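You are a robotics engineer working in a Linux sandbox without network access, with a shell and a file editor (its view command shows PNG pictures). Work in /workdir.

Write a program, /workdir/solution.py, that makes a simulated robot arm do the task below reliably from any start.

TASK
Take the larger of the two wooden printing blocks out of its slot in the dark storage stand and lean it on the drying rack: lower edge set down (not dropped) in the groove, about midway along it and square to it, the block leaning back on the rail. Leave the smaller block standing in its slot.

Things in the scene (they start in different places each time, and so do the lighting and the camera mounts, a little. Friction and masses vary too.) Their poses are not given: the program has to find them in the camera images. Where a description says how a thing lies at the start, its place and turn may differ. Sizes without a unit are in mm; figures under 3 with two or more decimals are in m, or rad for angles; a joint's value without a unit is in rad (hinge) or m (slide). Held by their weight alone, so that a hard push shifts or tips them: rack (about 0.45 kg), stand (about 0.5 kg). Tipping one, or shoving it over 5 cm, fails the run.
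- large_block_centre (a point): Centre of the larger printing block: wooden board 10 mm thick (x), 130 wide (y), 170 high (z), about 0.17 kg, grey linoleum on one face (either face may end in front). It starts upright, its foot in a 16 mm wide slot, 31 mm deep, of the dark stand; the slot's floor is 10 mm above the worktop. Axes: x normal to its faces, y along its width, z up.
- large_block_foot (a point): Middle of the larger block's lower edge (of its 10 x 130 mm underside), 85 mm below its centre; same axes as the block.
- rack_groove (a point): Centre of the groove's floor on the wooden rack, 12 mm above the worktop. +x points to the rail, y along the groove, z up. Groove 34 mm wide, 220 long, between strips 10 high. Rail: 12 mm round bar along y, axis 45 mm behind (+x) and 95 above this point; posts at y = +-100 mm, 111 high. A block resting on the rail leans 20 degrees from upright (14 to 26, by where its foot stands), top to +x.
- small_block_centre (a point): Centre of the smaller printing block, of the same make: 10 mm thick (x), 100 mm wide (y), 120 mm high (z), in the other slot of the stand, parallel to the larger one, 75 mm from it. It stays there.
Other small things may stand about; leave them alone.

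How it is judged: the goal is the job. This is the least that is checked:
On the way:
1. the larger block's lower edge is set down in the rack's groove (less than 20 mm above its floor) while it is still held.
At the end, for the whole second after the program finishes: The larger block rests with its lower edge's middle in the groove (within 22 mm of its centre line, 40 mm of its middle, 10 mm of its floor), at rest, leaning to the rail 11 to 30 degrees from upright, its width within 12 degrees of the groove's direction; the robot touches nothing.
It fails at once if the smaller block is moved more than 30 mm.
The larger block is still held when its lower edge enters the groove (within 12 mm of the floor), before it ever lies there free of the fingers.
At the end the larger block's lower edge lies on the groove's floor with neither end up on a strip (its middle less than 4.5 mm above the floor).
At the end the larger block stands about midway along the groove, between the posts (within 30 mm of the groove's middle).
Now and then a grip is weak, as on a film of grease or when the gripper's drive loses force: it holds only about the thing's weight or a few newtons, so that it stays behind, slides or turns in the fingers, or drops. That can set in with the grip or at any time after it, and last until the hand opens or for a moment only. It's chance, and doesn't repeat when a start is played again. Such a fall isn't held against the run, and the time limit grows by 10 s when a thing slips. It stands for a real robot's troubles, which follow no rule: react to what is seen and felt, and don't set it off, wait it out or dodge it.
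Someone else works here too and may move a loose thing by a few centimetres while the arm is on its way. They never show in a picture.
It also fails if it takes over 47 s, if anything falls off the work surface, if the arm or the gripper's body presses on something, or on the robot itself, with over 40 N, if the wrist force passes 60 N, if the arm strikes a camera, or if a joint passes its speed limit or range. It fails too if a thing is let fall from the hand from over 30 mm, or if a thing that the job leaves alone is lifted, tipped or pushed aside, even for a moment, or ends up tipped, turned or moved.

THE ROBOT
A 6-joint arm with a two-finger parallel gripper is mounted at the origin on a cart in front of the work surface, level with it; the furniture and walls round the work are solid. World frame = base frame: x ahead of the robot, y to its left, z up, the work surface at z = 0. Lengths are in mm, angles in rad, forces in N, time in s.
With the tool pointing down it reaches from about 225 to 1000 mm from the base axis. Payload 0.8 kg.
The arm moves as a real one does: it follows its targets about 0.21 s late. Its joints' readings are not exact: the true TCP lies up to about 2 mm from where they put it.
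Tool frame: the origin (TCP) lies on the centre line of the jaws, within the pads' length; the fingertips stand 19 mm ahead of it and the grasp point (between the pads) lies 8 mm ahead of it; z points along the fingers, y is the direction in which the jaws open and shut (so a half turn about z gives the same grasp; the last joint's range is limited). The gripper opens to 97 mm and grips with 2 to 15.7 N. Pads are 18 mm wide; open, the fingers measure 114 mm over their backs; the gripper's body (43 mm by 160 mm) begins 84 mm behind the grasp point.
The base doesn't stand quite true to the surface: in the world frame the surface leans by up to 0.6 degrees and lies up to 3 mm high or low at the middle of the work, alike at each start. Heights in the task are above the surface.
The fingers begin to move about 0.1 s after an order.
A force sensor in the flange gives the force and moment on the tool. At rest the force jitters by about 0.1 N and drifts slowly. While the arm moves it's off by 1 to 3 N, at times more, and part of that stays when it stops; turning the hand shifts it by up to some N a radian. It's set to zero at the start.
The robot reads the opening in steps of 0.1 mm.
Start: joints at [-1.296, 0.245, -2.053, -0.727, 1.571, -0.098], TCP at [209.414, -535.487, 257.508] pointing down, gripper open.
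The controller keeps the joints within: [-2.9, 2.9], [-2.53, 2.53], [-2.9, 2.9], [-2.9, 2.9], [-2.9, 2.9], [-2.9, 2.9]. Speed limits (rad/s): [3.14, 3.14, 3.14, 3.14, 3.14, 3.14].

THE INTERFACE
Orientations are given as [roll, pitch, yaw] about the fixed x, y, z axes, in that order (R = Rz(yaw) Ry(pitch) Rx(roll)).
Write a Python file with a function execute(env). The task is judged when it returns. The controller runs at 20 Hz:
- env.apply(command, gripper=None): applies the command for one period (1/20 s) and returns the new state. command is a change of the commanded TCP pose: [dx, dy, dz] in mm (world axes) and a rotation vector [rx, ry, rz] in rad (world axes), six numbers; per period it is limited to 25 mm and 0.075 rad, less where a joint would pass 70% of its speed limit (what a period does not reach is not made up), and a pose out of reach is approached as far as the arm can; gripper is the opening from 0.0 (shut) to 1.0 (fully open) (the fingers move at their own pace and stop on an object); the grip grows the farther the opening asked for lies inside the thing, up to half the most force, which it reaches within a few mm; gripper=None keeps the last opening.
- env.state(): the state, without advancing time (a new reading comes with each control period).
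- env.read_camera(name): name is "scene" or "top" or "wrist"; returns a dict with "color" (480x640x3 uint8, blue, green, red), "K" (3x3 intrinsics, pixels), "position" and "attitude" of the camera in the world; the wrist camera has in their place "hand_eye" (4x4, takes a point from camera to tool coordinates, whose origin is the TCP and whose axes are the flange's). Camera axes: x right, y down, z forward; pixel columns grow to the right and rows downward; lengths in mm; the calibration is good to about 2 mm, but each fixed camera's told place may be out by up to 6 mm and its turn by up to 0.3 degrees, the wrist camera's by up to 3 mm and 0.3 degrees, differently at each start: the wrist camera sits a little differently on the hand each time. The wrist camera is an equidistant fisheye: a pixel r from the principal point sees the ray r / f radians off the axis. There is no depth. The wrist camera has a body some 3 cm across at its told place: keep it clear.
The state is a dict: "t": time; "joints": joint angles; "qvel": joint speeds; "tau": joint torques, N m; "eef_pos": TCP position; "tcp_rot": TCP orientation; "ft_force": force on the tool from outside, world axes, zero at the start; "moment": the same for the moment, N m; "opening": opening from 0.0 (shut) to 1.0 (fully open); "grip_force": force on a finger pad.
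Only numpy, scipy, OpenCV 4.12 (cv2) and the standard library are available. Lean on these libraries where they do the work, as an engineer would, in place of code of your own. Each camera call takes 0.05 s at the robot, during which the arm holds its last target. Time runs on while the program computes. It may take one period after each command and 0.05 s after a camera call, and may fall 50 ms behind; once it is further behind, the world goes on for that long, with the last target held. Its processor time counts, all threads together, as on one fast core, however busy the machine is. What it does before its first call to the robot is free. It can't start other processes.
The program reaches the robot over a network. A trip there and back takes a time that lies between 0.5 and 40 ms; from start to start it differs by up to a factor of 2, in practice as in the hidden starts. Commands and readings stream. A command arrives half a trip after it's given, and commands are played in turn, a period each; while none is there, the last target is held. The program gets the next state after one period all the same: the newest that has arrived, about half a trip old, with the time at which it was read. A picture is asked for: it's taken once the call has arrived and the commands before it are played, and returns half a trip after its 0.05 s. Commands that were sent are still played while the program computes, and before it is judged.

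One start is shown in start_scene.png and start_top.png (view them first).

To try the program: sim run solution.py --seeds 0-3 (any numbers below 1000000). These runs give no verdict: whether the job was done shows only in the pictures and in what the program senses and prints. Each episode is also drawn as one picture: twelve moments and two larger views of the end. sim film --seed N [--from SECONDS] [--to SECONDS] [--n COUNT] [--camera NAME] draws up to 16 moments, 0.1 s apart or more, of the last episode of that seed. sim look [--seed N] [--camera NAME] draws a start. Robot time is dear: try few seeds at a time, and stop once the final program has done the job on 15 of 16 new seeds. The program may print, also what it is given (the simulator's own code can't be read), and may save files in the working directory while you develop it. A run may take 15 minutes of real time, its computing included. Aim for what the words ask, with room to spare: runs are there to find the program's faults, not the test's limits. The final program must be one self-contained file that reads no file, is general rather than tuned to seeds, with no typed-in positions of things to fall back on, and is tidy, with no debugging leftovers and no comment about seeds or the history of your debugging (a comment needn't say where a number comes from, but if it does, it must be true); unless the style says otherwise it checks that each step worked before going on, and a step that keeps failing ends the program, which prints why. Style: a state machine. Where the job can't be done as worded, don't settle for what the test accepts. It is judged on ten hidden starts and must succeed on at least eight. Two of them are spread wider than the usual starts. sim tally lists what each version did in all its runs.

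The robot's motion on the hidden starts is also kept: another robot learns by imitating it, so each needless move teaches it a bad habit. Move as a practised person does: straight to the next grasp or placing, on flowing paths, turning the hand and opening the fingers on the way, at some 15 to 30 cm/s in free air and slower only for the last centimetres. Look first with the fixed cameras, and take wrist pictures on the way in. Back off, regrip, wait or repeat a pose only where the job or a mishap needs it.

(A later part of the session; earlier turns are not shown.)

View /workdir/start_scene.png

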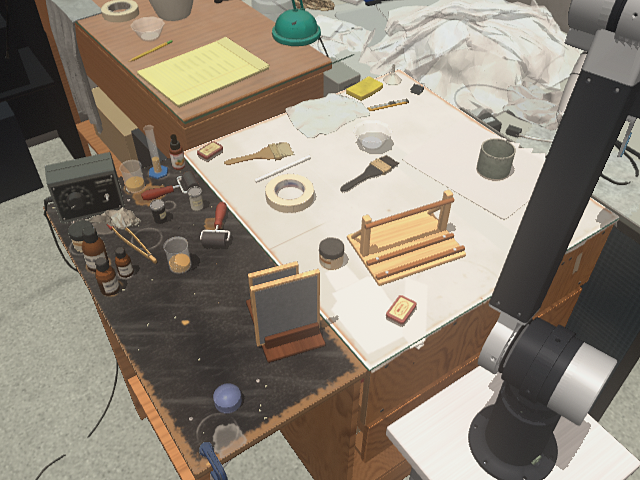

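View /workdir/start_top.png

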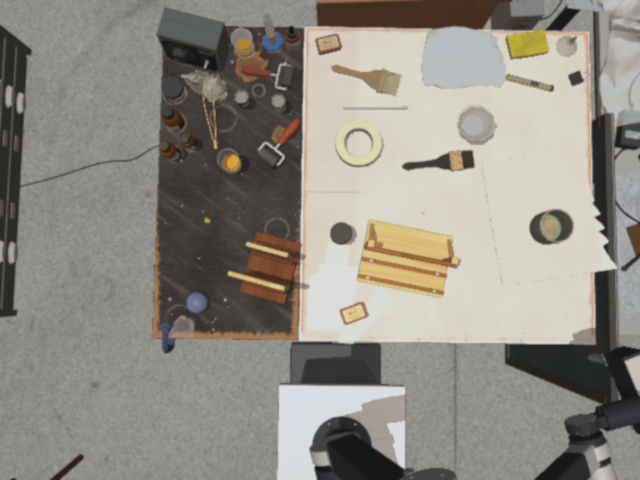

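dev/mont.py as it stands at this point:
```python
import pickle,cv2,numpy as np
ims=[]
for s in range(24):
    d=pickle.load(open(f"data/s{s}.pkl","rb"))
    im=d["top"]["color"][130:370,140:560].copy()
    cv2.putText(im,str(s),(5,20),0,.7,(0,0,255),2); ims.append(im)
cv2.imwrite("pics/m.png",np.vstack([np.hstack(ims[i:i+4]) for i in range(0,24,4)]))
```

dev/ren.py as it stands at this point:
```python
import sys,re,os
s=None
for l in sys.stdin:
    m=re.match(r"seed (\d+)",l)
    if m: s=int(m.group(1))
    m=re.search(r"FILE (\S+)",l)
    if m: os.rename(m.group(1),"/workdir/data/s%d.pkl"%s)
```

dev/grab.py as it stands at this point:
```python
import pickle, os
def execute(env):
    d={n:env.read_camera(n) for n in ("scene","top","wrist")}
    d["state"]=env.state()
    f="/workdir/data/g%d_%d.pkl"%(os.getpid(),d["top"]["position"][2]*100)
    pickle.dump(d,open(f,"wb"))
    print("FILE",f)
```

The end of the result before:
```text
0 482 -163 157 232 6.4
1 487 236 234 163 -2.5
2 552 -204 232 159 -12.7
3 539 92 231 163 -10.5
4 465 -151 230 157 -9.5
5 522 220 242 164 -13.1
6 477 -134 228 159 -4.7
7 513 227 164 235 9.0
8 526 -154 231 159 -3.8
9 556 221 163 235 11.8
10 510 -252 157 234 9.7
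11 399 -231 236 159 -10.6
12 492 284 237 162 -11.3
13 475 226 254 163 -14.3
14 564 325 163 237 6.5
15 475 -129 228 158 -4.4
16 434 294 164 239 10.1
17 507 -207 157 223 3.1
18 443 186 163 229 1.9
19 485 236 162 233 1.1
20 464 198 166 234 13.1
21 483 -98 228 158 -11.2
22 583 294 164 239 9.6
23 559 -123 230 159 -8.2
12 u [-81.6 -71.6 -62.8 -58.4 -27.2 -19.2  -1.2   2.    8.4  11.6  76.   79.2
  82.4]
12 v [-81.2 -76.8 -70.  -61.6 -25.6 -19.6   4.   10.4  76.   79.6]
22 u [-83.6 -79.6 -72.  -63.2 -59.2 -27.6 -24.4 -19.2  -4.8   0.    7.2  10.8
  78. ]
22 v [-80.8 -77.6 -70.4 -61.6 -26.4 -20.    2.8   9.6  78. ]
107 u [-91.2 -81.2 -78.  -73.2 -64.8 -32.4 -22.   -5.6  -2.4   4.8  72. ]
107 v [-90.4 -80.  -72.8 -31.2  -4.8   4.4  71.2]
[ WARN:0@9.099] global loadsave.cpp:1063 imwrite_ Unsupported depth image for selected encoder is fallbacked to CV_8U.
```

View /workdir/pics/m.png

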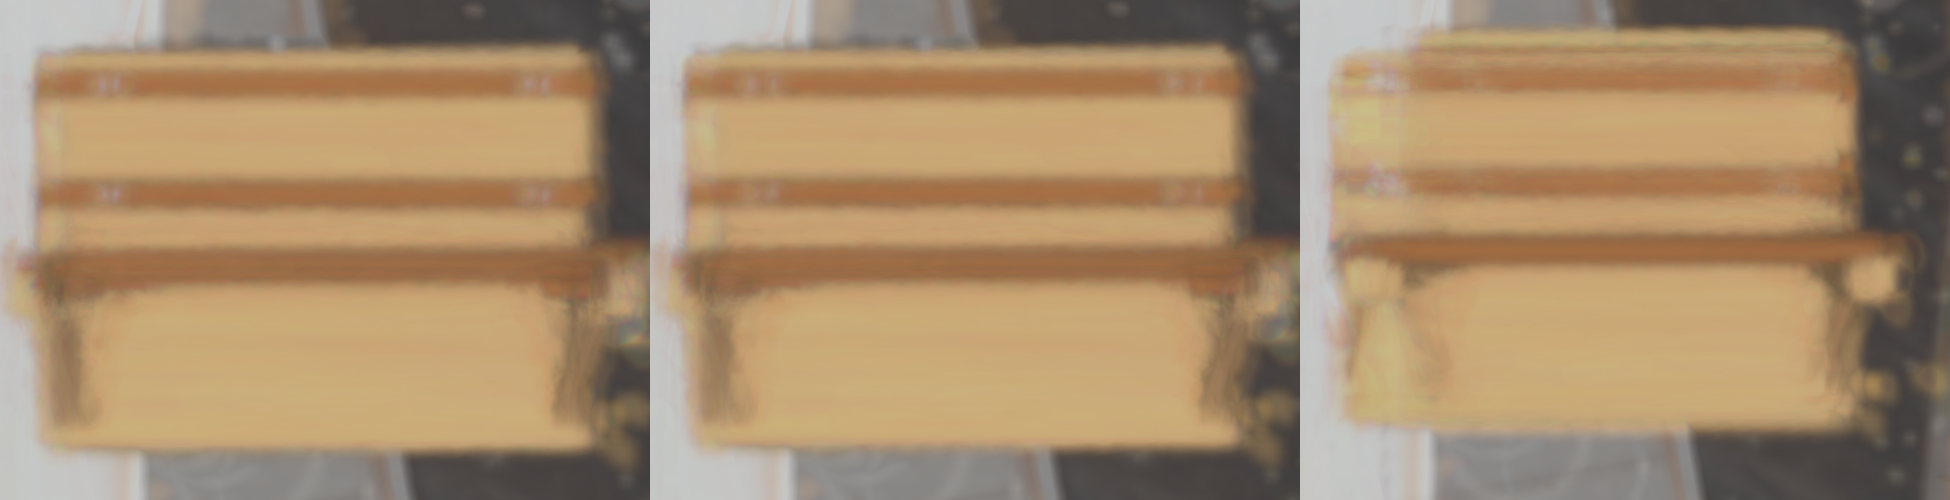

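```bash
cd /workdir; cat > dev/vis.py <<'E'
from collections import namedtuple

import cv2
import numpy as np
from scipy.optimize import least_squares
from scipy.spatial.transform import Rotation

cv2.setNumThreads(1)

BLOCK = np.array([10.0, 130.0, 170.0])
SMALL_BLOCK = np.array([10.0, 100.0, 120.0])
SLOT_FLOOR, SLOT_SPACING, GROOVE_FLOOR = 10.0, 75.0, 12.0
RAIL_X, RAIL_Z, RAIL_RADIUS = 45.0, 95.0, 6.0


def pose(position=(0, 0, 0), rotvec=(0, 0, 0)):
    matrix = np.eye(4)
    matrix[:3, :3] = Rotation.from_rotvec(rotvec).as_matrix()
    matrix[:3, 3] = position
    return matrix


def pose_rpy(position, rpy):
    return pose(position, Rotation.from_euler("xyz", rpy).as_rotvec())


def transform(matrix, points):
    return points @ matrix[:3, :3].T + matrix[:3, 3]


def yaw_of(matrix):
    return np.arctan2(-matrix[0, 1], matrix[1, 1])


WOOD, RED, PALE = range(3)
Edges = namedtuple("Edges", "point outward along drop channel")


def edges(*lines):
    rows = []
    for a, b, outward, drop, channel, count in lines:
        a, b = np.array(a, float), np.array(b, float)
        along = (b - a) / np.linalg.norm(b - a)
        rows += [(p, outward, along, drop, channel) for p in np.linspace(a, b, count)]
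    return Edges(*(np.array(column) for column in zip(*rows)))


def top_face(size, x=0.0, z=0.0, count=9):
    t, w = size[0] / 2, size[1] / 2
    return [line for s in (-1, 1) for line in (
        ((x + s * t, 6 - w, z), (x + s * t, w - 6, z), (s, 0, 0), 0, PALE, count),
        ((x - 2, s * w, z), (x + 2, s * w, z), (0, s, 0), 0, PALE, count // 3))]


def bar(x, half_width, z, drop):
    return [((x + s * half_width, -70, z), (x + s * half_width, 70, z), (s, 0, 0), drop, RED, 8) for s in (-1, 1)]


BLOCK_EDGES = edges(*top_face(BLOCK))
PAIR_EDGES = edges(*top_face(BLOCK), *top_face(SMALL_BLOCK, SLOT_SPACING, SMALL_BLOCK[2] - BLOCK[2], 6))
RACK_EDGES = edges(
    *bar(-22, 5, 10, 10), *bar(22, 5, 10, 10), *bar(RAIL_X, RAIL_RADIUS, RAIL_Z, 0),
    ((-34, -95, 0), (-34, 95, 0), (-1, 0, 0), 12, WOOD, 6),
    ((123, -95, 0), (123, 95, 0), (1, 0, 0), 12, WOOD, 6),
    *[((-12, s * 110, 0), (115, s * 110, 0), (0, s, 0), 12, WOOD, 10) for s in (-1, 1)])


class View:
    def __init__(self, picture, camera=None):
        self.fisheye = camera is not None
        self.camera = camera if self.fisheye else pose_rpy(picture["position"], picture["attitude"])
        self.focal, self.centre = picture["K"][0, 0], picture["K"][:2, 2]
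        blue, green, red = cv2.split(picture["color"].astype(np.float32) + 10)
        self.features = cv2.merge([cv2.log(green / blue) / 0.15, cv2.log(red / green) / 0.10, (green - blue) / 15])

    def project(self, points):
        p = transform(np.linalg.inv(self.camera), points)
        depth = p[..., 2:]
        if self.fisheye:
            off_axis = np.hypot(p[..., :1], p[..., 1:2]) + 1e-9
            depth = off_axis / np.arctan2(off_axis, depth)
        return (self.focal * p[..., :2] / depth + self.centre).astype(np.float32)

    def sample(self, points):
        return cv2.remap(self.features, self.project(points), None, cv2.INTER_LINEAR, borderValue=(np.nan,) * 3)


def contrast(inside, outside):
    return np.clip(inside - outside, -1, 1)


def search(view, model, centre, half_size, yaws, step=3.0, keep=8):
    margin = np.hypot(*model.point[:, :2].T).max() + 10
    reach = np.ceil((np.asarray(half_size) + margin) / step).astype(int)
    i, j = np.mgrid[-reach[0]:reach[0] + 1, -reach[1]:reach[1] + 1]
    heights, layer = np.unique(model.point[:, 2] - model.drop / 2, return_inverse=True)
    maps = np.stack([view.sample(centre + np.dstack([i * step, j * step, np.full(i.shape, z)])) for z in heights])
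    inner = (abs(i) * step <= half_size[0]) & (abs(j) * step <= half_size[1])
    cells = np.flatnonzero(inner)
    def index(sign):
        p = model.point + sign * 4 * model.outward
        c, s = np.cos(yaws)[:, None], np.sin(yaws)[:, None]
        di, dj = (np.rint(v / step).astype(int) for v in (c * p[:, 0] - s * p[:, 1], s * p[:, 0] + c * p[:, 1]))
        return ((layer * i.shape[0] + di) * i.shape[1] + dj) * 3 + model.channel
    inside, outside = index(-1), index(1)
    flat = maps.ravel()
    cell, turn = (a.ravel() for a in np.meshgrid(cells, np.arange(len(yaws))))
    score = np.zeros(len(cell), np.float32)
    order = np.random.default_rng(0).permutation(len(layer))
    for n, k in enumerate(order, 1):
        score += np.nan_to_num(contrast(flat[3 * cell + inside[turn, k]], flat[3 * cell + outside[turn, k]]), copy=False)
        if n % 4 == 0 and len(score) > 3000:
            best = np.argpartition(score, -len(score) // 3)[-len(score) // 3:]
            cell, turn, score = cell[best], turn[best], score[best]
    found = []
    for b in np.argsort(-score)[:200]:
        p = centre + step * np.array([i.flat[cell[b]], j.flat[cell[b]], 0])
        if all(np.linalg.norm(p - q[:3, 3]) > 15 for q in found):
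            found.append(pose(p, (0, 0, yaws[turn[b]])))
            if len(found) == keep: break
    return found


def outline(view, model, frame):
    eye = transform(np.linalg.inv(frame), view.camera[:3, 3])
    facing = ((eye - model.point) * model.outward).sum(1) > 0
    return model.point - np.outer(facing * model.drop, (0, 0, 1)), eye


def profiles(view, model, frame, offsets):
    points, eye = outline(view, model, frame)
    values = view.sample(transform(frame, points[:, None] + offsets[:, None] * model.outward[:, None]))
    return values[np.arange(len(points)), :, model.channel], points, eye


def match(view, model, frame):
    values = profiles(view, model, frame, np.array([-3.0, 3.0]))[0]
    c = contrast(*values.T)
    return np.nansum(c) / max(np.isfinite(c).sum(), len(c) / 2)


def refine(views, model, frame, freedom, spans=(8.0, 4.0)):
    for span in spans:
        offsets = np.linspace(-span - 1.5, span + 1.5, int(4 * span) + 7)
        rows, gaps = [], []
        for view in views:
            values, points, eye = profiles(view, model, frame, offsets)
            fall = np.nan_to_num(values[:, :-6] - values[:, 6:])
            peak = fall.max(1, keepdims=True)
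            near = abs(np.arange(fall.shape[1]) - fall.argmax(1)[:, None]) <= 6
            weight = np.maximum(fall - 0.6 * peak, 0) * near + 1e-9
            shift = weight @ offsets[3:-3] / weight.sum(1)
            seen = points + shift[:, None] * model.outward
            normal = np.cross(seen - eye, model.along)
            normal /= np.linalg.norm(normal, axis=1, keepdims=True)
            good = peak[:, 0] > 0.4
            rows.append(np.hstack([normal, np.cross(points, normal)])[good] * freedom)
            gaps.append((normal * (seen - points)).sum(1)[good])
        a, b = np.vstack(rows + [np.eye(6) * 0.5]), np.concatenate(gaps + [np.zeros(6)])
        x = least_squares(lambda x: a @ x - b, np.zeros(6), lambda x: a.copy(), loss="soft_l1", f_scale=0.5, ftol=1e-3).x * freedom
        frame = frame @ pose(x[:3], x[3:])
    return frame
E
cat > dev/t1.py <<'E'
import pickle,time,sys
sys.path.insert(0,"dev")
from vis import *
PL=np.array([10,10,0,0,0,.2])
ims=[]
for s in range(24):
    d=pickle.load(open(f"data/s{s}.pkl","rb"))
    t=time.process_time()
    top,sc=View(d["top"]),View(d["scene"])
    out=[];o=d["top"]["color"].copy()
    for m,z,st,dy in ((PAIR_EDGES,180,4,5),(RACK_EDGES,12,5,5)):
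        c=search(top,m,np.array([520,0,z]),(270,480),np.radians(np.arange(0,360,dy)),st,4)
        t1=time.process_time()-t
        c=[refine([top],m,f,PL) for f in c]
        q=[match(top,m,f) for f in c]; f=c[np.argmax(q)]
        g=refine([sc],m,f,PL,(14,8,4))
        out.append("%s yaw %.1f q %s | scene d %s %.1f q %.2f t%.2f"%(f[:2,3].round(1),np.degrees(yaw_of(f)),np.round(q,2),(g-f)[:2,3].round(1),np.degrees(yaw_of(g)-yaw_of(f)),match(sc,m,g),t1))
        for u in top.project(transform(f,m.point)): cv2.circle(o,tuple(np.rint(u).astype(int)),0,(255,0,0),-1)
    print(s,*out,"%.2f"%(time.process_time()-t))
    ims.append(o[130:370,140:560])
cv2.imwrite("pics/m.png",np.vstack([np.hstack(ims[i:i+4]) for i in range(0,24,4)]))
E
OMP_NUM_THREADS=1 OPENBLAS_NUM_THREADS=1 python3 dev/t1.py
```

View /workdir/pics/m.png

```text
0 [472.5 205.3] yaw -14.5 q [1.   0.64 0.75 0.44] | scene d [-12.5  -1. ] 0.1 q 1.00 t1.00 [ 436.6 -162.4] yaw 6.3 q [0.96 0.74 0.71 0.63] | scene d [-10.2  -0.8] -0.2 q 0.78 t1.24 1.26
1 [ 524.6 -240.3] yaw -156.3 q [0.87 0.75 0.73 0.69] | scene d [ 5.1 -3.7] 0.5 q 0.84 t0.62 [442.6 232.7] yaw -2.5 q [0.96 0.73 0.77 0.64] | scene d [ 4.  -5.2] -0.2 q 0.89 t0.89 0.92
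2 [552.2 142.8] yaw 163.1 q [1.   0.64 0.66 0.62] | scene d [-15.7  -2. ] 1.9 q 0.68 t0.42 [ 509.4 -188.7] yaw -12.9 q [0.97 0.72 0.74 0.64] | scene d [-9.9  8.4] 0.2 q 0.91 t0.74 0.78
3 [ 490.1 -236.1] yaw 16.2 q [0.94 0.72 0.75 0.67] | scene d [4.5 3.9] 0.6 q 0.97 t0.49 [495.2  94.9] yaw -9.6 q [0.96 0.72 0.72 0.63] | scene d [3. 4.] 0.2 q 0.85 t0.75 0.78
4 [556.1 159. ] yaw 150.1 q [1.   0.74 0.72 0.71] | scene d [2.3 1.1] 1.0 q 1.00 t0.49 [ 421.5 -139.8] yaw -9.7 q [0.98 0.74 0.74 0.71] | scene d [ 6.6 -3.5] 0.4 q 0.77 t0.93 0.98
5 [ 342.7 -241.6] yaw -0.5 q [1.   0.74 0.65 0.66] | scene d [ 7.8 -3.1] 0.6 q 1.00 t0.64 [478.  227.6] yaw -13.2 q [0.95 0.74 0.93 0.72] | scene d [3.2 0.1] 0.5 q 0.80 t1.07 1.11
6 [603.4 265.6] yaw 161.5 q [0.82 0.63 0.68 0.68] | scene d [6.6 6.3] 0.9 q 0.83 t0.59 [ 432.6 -126.9] yaw -4.7 q [0.96 0.7  0.72 0.65] | scene d [7.  2.4] 0.2 q 0.86 t1.02 1.06
7 [ 468.3 -111.9] yaw -18.8 q [1.   0.7  0.67 0.54] | scene d [-4.  18.2] -0.5 q 0.73 t0.60 [468.9 215.5] yaw 9.1 q [0.95 0.73 0.72 0.61] | scene d [-8.6  0.8] 0.1 q 0.92 t1.01 1.05
8 [551.9 135.6] yaw -9.9 q [0.87 0.79 0.85 0.53] | scene d [ 9.  -2.1] -0.1 q 0.85 t0.61 [ 481.5 -146.1] yaw -3.8 q [0.98 0.74 0.75 0.67] | scene d [11.2 -3.8] 0.2 q 0.88 t0.90 0.93
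9 [ 617.7 -211.8] yaw 171.8 q [0.86 0.82 0.87 0.58] | scene d [-9.1 -0.5] 0.1 q 0.82 t0.46 [513.2 206. ] yaw 11.8 q [0.93 0.69 0.7  0.7 ] | scene d [-10.7   0.6] 0.7 q 0.90 t0.75 0.80
10 [489.2 177.5] yaw 169.2 q [1.   0.84 0.71 0.7 ] | scene d [-0.5  1.5] 0.1 q 1.00 t0.49 [ 464.6 -254.1] yaw 9.7 q [0.97 0.73 0.74 0.65] | scene d [ 1.9 -1.9] 0.3 q 0.94 t0.79 0.83
11 [574.9 228.2] yaw 158.9 q [1.   0.68 0.73 1.  ] | scene d [-0.7  3.2] -0.7 q 1.00 t0.98 [ 356.7 -216.1] yaw -10.6 q [0.94 0.7  0.73 0.62] | scene d [ 4.4 -0.9] 0.7 q 0.85 t1.41 1.46
12 [ 506.4 -125.9] yaw 14.0 q [0.91 0.83 0.64 0.65] | scene d [ 2.7 -8. ] 0.4 q 0.92 t0.60 [445.7 285.9] yaw -11.2 q [0.93 0.73 0.7  0.65] | scene d [-0.3 -6.6] 0.3 q 0.88 t1.04 1.08
13 [ 474.3 -176.6] yaw 16.3 q [0.82 0.85 0.75 0.65] | scene d [-4.4 -4.7] 0.6 q 0.85 t0.62 [431.6 239.2] yaw -14.2 q [0.93 0.66 0.69 0.71] | scene d [-6.6 -3.5] 0.1 q 0.84 t1.05 1.10
14 [ 413.1 -162.2] yaw 20.7 q [0.91 0.88 0.78 0.69] | scene d [ 2.  -0.3] 0.3 q 0.89 t0.71 [520.8 313.3] yaw 6.4 q [0.96 0.73 0.75 0.64] | scene d [3.  0.4] 0.1 q 0.88 t1.12 1.16
15 [443.9 232.6] yaw 167.9 q [0.84 0.78 0.8  0.79] | scene d [-6.3 -3.5] -0.1 q 0.84 t0.61 [ 430.8 -122.1] yaw -4.4 q [0.97 0.72 0.74 0.65] | scene d [-5.3 -4.6] -0.2 q 0.83 t0.98 1.00
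16 [ 346.5 -273.2] yaw -34.4 q [0.86 0.78 0.53 0.62] | scene d [ 1.6 13.4] -0.1 q 0.86 t0.44 [391.  278.3] yaw 10.1 q [0.96 0.75 0.72 0.69] | scene d [ 1.4 10.3] 0.0 q 0.94 t0.80 0.82
17 [443.6 208.1] yaw 2.7 q [0.84 0.8  0.6  0.67] | scene d [7.5 3.7] 0.4 q 0.80 t0.57 [ 462.6 -208.6] yaw 3.3 q [0.8  0.58 0.53 0.5 ] | scene d [12.8 -0.2] 0.3 q 0.94 t0.95 0.99
18 [ 549.8 -130.6] yaw -178.9 q [0.85 0.81 0.67 0.63] | scene d [-5.  -5.9] 0.2 q 0.86 t0.76 [398.8 179.8] yaw 2.1 q [0.96 0.72 0.69 0.64] | scene d [-4.2 -7.8] 0.1 q 0.89 t1.13 1.18
19 [ 511.6 -168. ] yaw 169.0 q [1.   0.65 0.66 0.59] | scene d [-8.1 -4.1] 0.5 q 0.98 t0.50 [440.  228.7] yaw 1.3 q [0.96 0.74 0.71 0.69] | scene d [-9.8 -5.3] 0.2 q 0.92 t0.82 0.85
20 [ 474.5 -168.8] yaw -11.8 q [0.84 0.7  0.84 0.73] | scene d [ 1.3 -1.7] -2.1 q 0.80 t0.42 [422.1 181.7] yaw 14.1 q [0.95 0.67 0.71 0.64] | scene d [ 3. -0.] -0.1 q 0.92 t0.70 0.72
21 [585.5 262.4] yaw -7.5 q [0.85 0.85 0.79 0.57] | scene d [ 1.1 -6.3] 0.5 q 0.83 t0.66 [440.3 -85.3] yaw -11.3 q [0.96 0.71 0.71 0.64] | scene d [ 1.5 -8.5] 0.2 q 0.83 t0.94 0.96
22 [ 454.5 -126.1] yaw -164.6 q [0.91 0.74 0.73 0.84] | scene d [-9.9  7.2] 0.5 q 0.90 t0.43 [540.1 279.6] yaw 9.4 q [0.95 0.73 0.72 0.62] | scene d [-11.9   3.6] 0.2 q 0.87 t0.71 0.74
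23 [660.7 194.8] yaw 179.0 q [1.   0.67 0.62 0.53] | scene d [-5.4  4.8] 0.3 q 1.00 t0.50 [ 516.3 -112.1] yaw -8.3 q [0.98 0.72 0.72 0.68] | scene d [-3.   2.2] 0.2 q 0.89 t0.81 0.84
```

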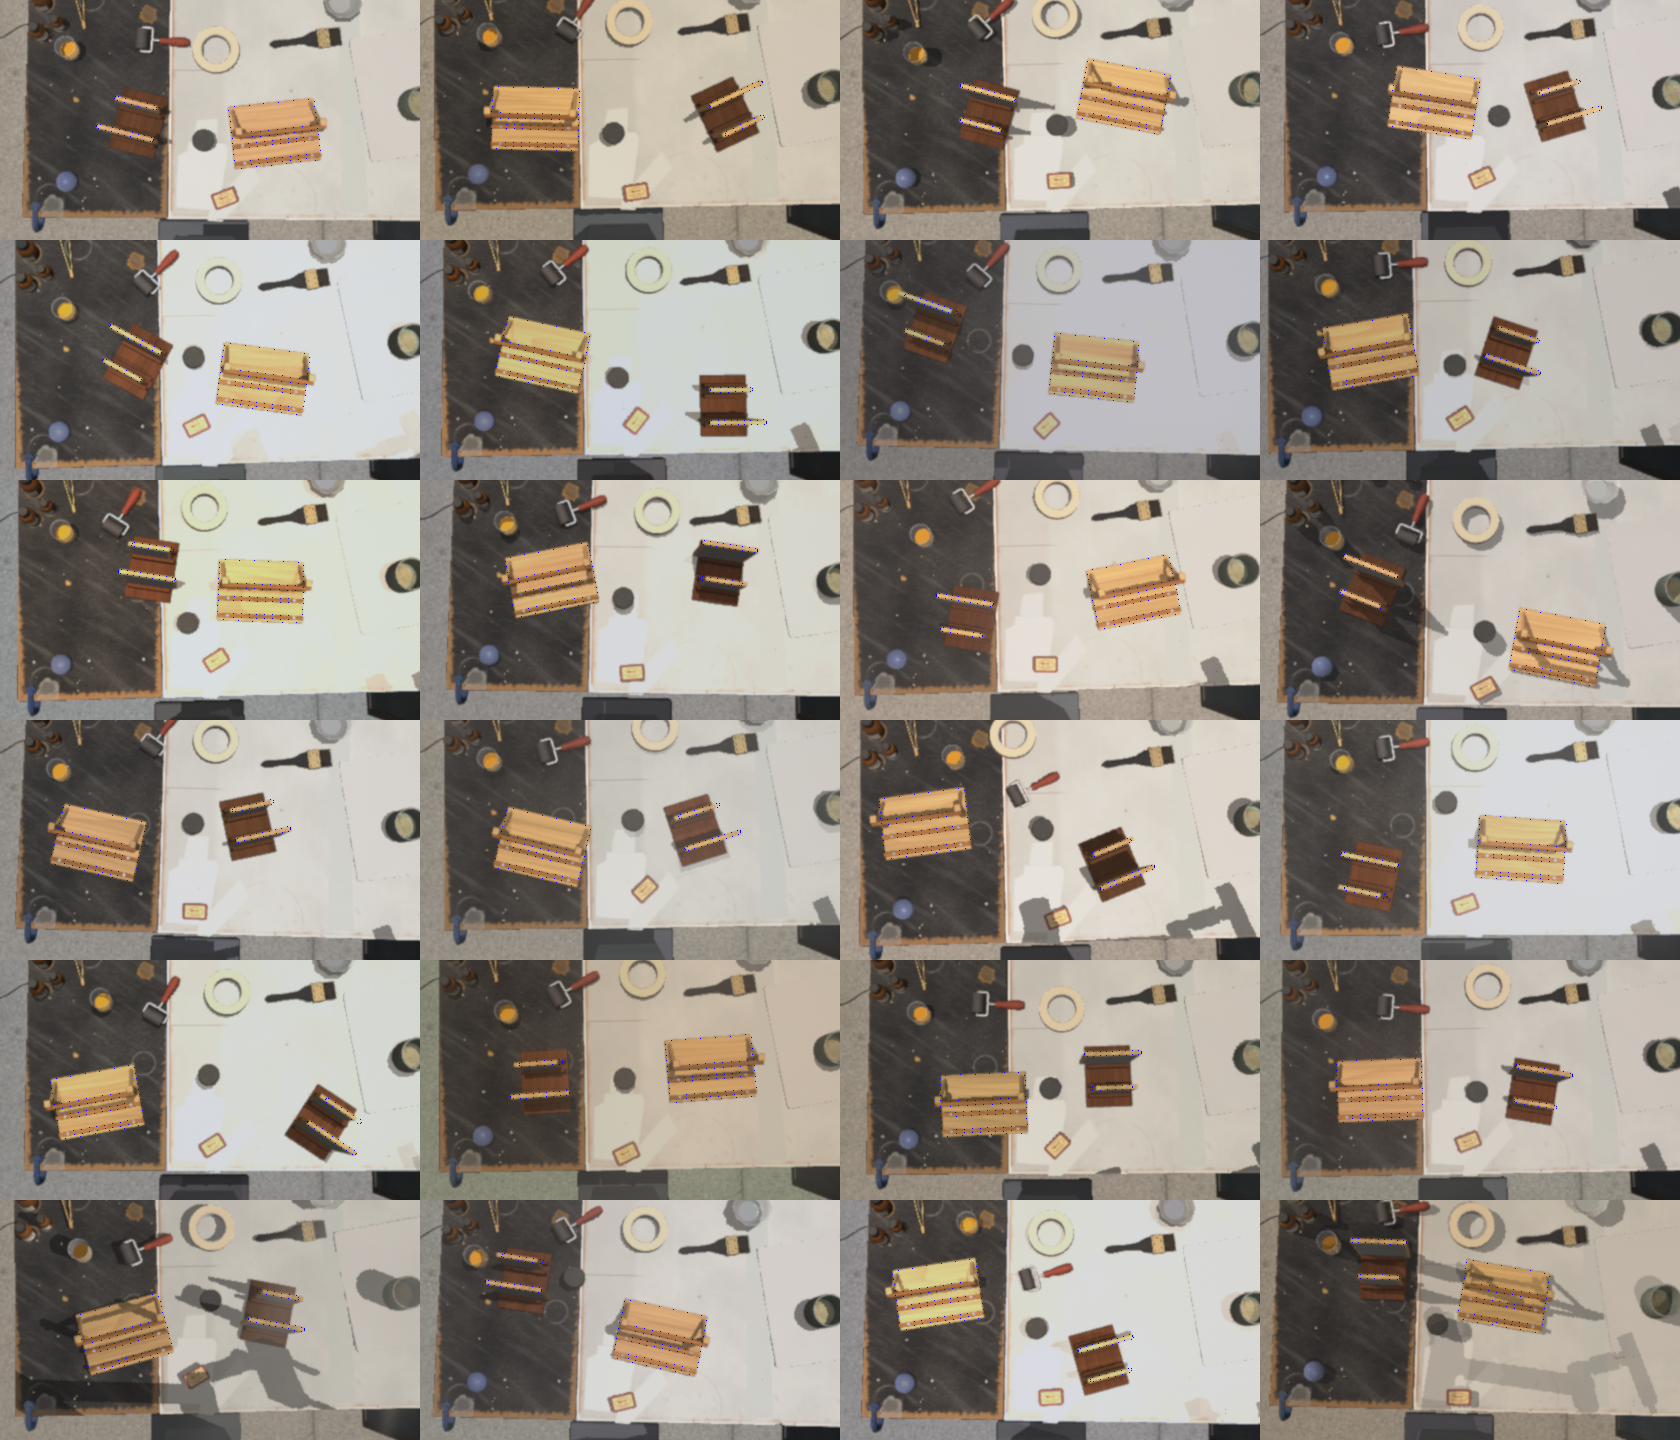

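```bash
cd /workdir; mkdir -p logs; cat > dev/rec_tail.py <<'E'


# ---- recorder (development only) ----
import pickle as _pk, os as _os, time as _tm
_inner = execute
class _Rec:
    def __init__(s, env): s.env, s.log, s.c = env, [], _tm.process_time()
    def _cpu(s): return _tm.process_time() - s.c
    def apply(s, c, gripper=None):
        cpu = s._cpu(); st = s.env.apply(c, gripper); s.log.append(("apply", np.array(c), gripper, st, cpu)); s.c = _tm.process_time(); return st
    def state(s): return s.env.state()
    def read_camera(s, n):
        cpu = s._cpu(); a = s.env.state(); p = s.env.read_camera(n); s.log.append(("cam", n, p, a, s.env.state(), cpu)); s.c = _tm.process_time(); return p
def execute(env):
    r = _Rec(env)
    try: _inner(r)
    finally:
        f = "/workdir/logs/tmp%d_%d.pkl" % (_os.getpid(), _tm.time() * 1000)
        _pk.dump(r.log, open(f, "wb")); print("FILE", f)
E
cat > dev/run.sh <<'E'
#!/bin/bash
# usage: run.sh program seeds
cd /workdir; cat $1 dev/rec_tail.py > dev/_run.py
sim run dev/_run.py --seeds $2 | python3 -c "
import sys,re,os
for l in sys.stdin:
    m=re.match(r'seed (\d+)',l)
    if m: s=int(m.group(1))
    m=re.search(r'FILE (\S+)',l)
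    if m: os.rename(m.group(1),'/workdir/logs/s%d.pkl'%s)
    else: print(l,end='')
"
E
chmod +x dev/run.sh
python3 - <<'E'
s=open("dev/vis.py").read()
s=s.replace("PAIR_EDGES = edges(*top_face(BLOCK), *top_face(SMALL_BLOCK, SLOT_SPACING, SMALL_BLOCK[2] - BLOCK[2], 6))",
"PAIR_EDGES = edges(*top_face(BLOCK), *[((75 + s * 5, -25, -50), (75 + s * 5, 25, -50), (s, 0, 0), 0, PALE, 4) for s in (-1, 1)])")
open("dev/vis.py","w").write(s)
s+='''
def execute(env):
    np.set_printoptions(precision=2,suppress=True)
    PL=np.array([10,10,0,0,0,.2]); PZ=np.array([10,10,3,0,0,.2])
    top=View(env.read_camera("top")); env.read_camera("scene"); env.read_camera("wrist")
    F=[]
    for m,z,st,dy in ((PAIR_EDGES,180,4,5),(RACK_EDGES,12,5,5)):
        c=[refine([top],m,f,PL) for f in search(top,m,np.array([520,0,z]),(270,480),np.radians(np.arange(0,360,dy)),st,4)]
        F.append(max(c,key=lambda f:match(top,m,f)))
    blk,rack=F
    print(blk[:3,3],yaw_of(blk),rack[:3,3],yaw_of(rack))
    s=env.state(); cur=[pose_rpy(s["eef_pos"],s["tcp_rot"])]
    def tool():
        s=env.state(); return pose_rpy(s["eef_pos"],s["tcp_rot"])
    def go(T,dur,g=None,pics=(),hold=0):
        A=cur[0].copy(); rv=Rotation.from_matrix(T[:3,:3]@A[:3,:3].T).as_rotvec(); n=int(dur*20)
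        for k in range(n):
            d=(np.cos(np.pi*k/n)-np.cos(np.pi*(k+1)/n))/2
            env.apply(np.r_[(T-A)[:3,3]*d,rv*d],g)
            if k in pics: env.read_camera("wrist")
        for k in range(hold): env.apply(np.zeros(6),g)
        cur[0]=T
    def hand(b,h):
        y=(yaw_of(b)+np.pi/2)%np.pi-np.pi
        return pose_rpy(b[:3,3]+(0,0,h),(np.pi,0,y))
    go(hand(blk,80),2.5,.55,(28,33,38,43),8)
    for h in (45,):
        v=View(p:=env.read_camera("wrist"),tool()@p["hand_eye"])
        blk=refine([v],BLOCK_EDGES,search(v,BLOCK_EDGES,blk[:3,3],(30,30),yaw_of(blk)+np.radians([-4,0,4]),2.,1)[0],PZ)
        print(blk[:3,3],yaw_of(blk),match(v,BLOCK_EDGES,blk))
        go(hand(blk,h),.6,None,(),8)
    env.read_camera("wrist")
    go(hand(blk,-22),.9,None,(9,),8); env.read_camera("wrist")
    go(cur[0],.9,0.); env.read_camera("wrist"); print(env.state())
    go(hand(blk,125),1.4,None,(12,)); env.read_camera("scene")
    off=pose((0,0,148))@pose_rpy((0,0,0),(np.pi,0,-np.pi/2))
    def pl(h,a): return rack@pose((0,0,h),(0,np.radians(a),0))@off
    go(pl(140,17),2.,None,(20,27,34),6); env.read_camera("wrist"); env.read_camera("scene")
    go(pl(40,17),1.,None,(8,14),8)
    v=View(p:=env.read_camera("wrist"),tool()@p["hand_eye"])
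    rack=refine([v],RACK_EDGES,search(v,RACK_EDGES,rack[:3,3],(30,30),yaw_of(rack)+np.radians([-4,0,4]),3.,1)[0],PZ)
    print(rack[:3,3],yaw_of(rack),match(v,RACK_EDGES,rack))
    go(pl(15,17),.6,None,(),6); env.read_camera("scene")
    f0=env.state()["ft_force"][2]
    for k in range(25):
        s=env.apply([0,0,-1,0,0,0]); 
        if s["ft_force"][2]-f0>3: break
    cur[0]=pl(14-k,17); print(k)
    go(cur[0],.5); env.read_camera("wrist")
    go(pl(17-k,19.5),.5,None,(),6)
    go(cur[0],.8,.4); env.read_camera("wrist")
    go(cur[0]@pose((0,0,-70)),.8,None,(),6)
    for n in ("wrist","scene","top"): env.read_camera(n)
'''
open("dev/ex.py","w").write(s)
E
dev/run.sh dev/ex.py 1-2; ls pics
```

```text
seed 1: ran (20.61 s, 0.55 s of it while the program computed)
  peaks (forces smoothed over 0.04 s; joint_speed as a share of its limit): {'wrist_N': 13.47, 'joint_speed': 0.32}
  printed:
    [ 524.62 -240.43  180.  ] -2.7242159905627608 [442.61 232.72  12.  ] -0.04278082516111825
    [ 529.   -246.67  179.29] -2.73155095547695 0.9342447916666666
    {'t': 7.4833, 'joints': array([-0.53,  0.44, -2.12, -0.98,  1.57,  0.63]), 'qvel': array([ 0.,  0.,  0., -0., -0., -0.]), 'tau': array([-4.34, -5.8 ,  2.72, -2.33,  0.2 ,  0.23]), 'eef_pos': array([ 529.13, -247.12,  158.09]), 'tcp_rot': array([ 3.14, -0.  , -1.16]), 'ft_force': array([0.44, 0.62, 0.23]), 'moment': array([-0.01, -0.05, -0.01]), 'grip_force': 7.83856987953186, 'opening': 0.103086164043082}
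    [450.75 226.3   16.07] -0.049064996916918804 0.49272332191467283
    24
seed 2: ran (20.42 s, 0.57 s of it while the program computed)
  peaks (forces smoothed over 0.04 s; joint_speed as a share of its limit): {'wrist_N': 16.25, 'joint_speed': 0.48}; upsets: ['rack was moved 19 mm at 12.9 s']
  printed:
    [552.08 142.23 180.  ] 2.855109210775119 [ 509.44 -188.69   12.  ] -0.22534260806236564
    [548.45 143.51 177.  ] 2.8450165538543635 1.0
    {'t': 7.6167, 'joints': array([ 0.16,  0.42, -2.16, -1.01,  1.57,  2.02]), 'qvel': array([ 0.,  0., -0.,  0.,  0., -0.]), 'tau': array([ 4.52, -5.24,  2.56, -2.14, -0.27,  0.24]), 'eef_pos': array([548.62, 143.01, 155.83]), 'tcp_rot': array([-3.14, -0.  , -1.87]), 'ft_force': array([-1.25, -1.23,  0.21]), 'moment': array([0.01, 0.03, 0.01]), 'grip_force': 7.827070355415344, 'opening': 0.103086164043082}
    [ 519.9  -196.73   12.34] -0.23619119311795175 0.5774164199829102
    19
seed 1 drawn, picture: /workdir/pics/film_30_1.png
seed 2 drawn, picture: /workdir/pics/film_30_2.png
2 run
film_30_1.png
film_30_2.png
look_1.png
look_2.png
look_3.png
look_4.png
m.png
m2.png
```

View /workdir/pics/film_30_1.png

```bash
cd /workdir; cat > dev/pics.py <<'E'
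import pickle,sys,cv2,numpy as np
L=pickle.load(open(f"logs/s{sys.argv[1]}.pkl","rb"))
ims=[]
for i,e in enumerate([e for e in L if e[0]=="cam"]):
    if len(sys.argv)>2 and not eval(sys.argv[2]): continue
    im=e[2]["color"].copy(); cv2.putText(im,"%d t=%.2f z=%.0f"%(i,e[4]["t"],e[4]["eef_pos"][2]),(5,470),0,.8,(0,255,0),2); ims.append(cv2.resize(im,(480,360),interpolation=cv2.INTER_AREA))
while len(ims)%4: ims.append(ims[0]*0)
cv2.imwrite("pics/m.png",np.vstack([np.hstack(ims[i:i+4]) for i in range(0,len(ims),4)]))
E
python3 dev/pics.py 2 "i>=3"
```

View /workdir/pics/m.png

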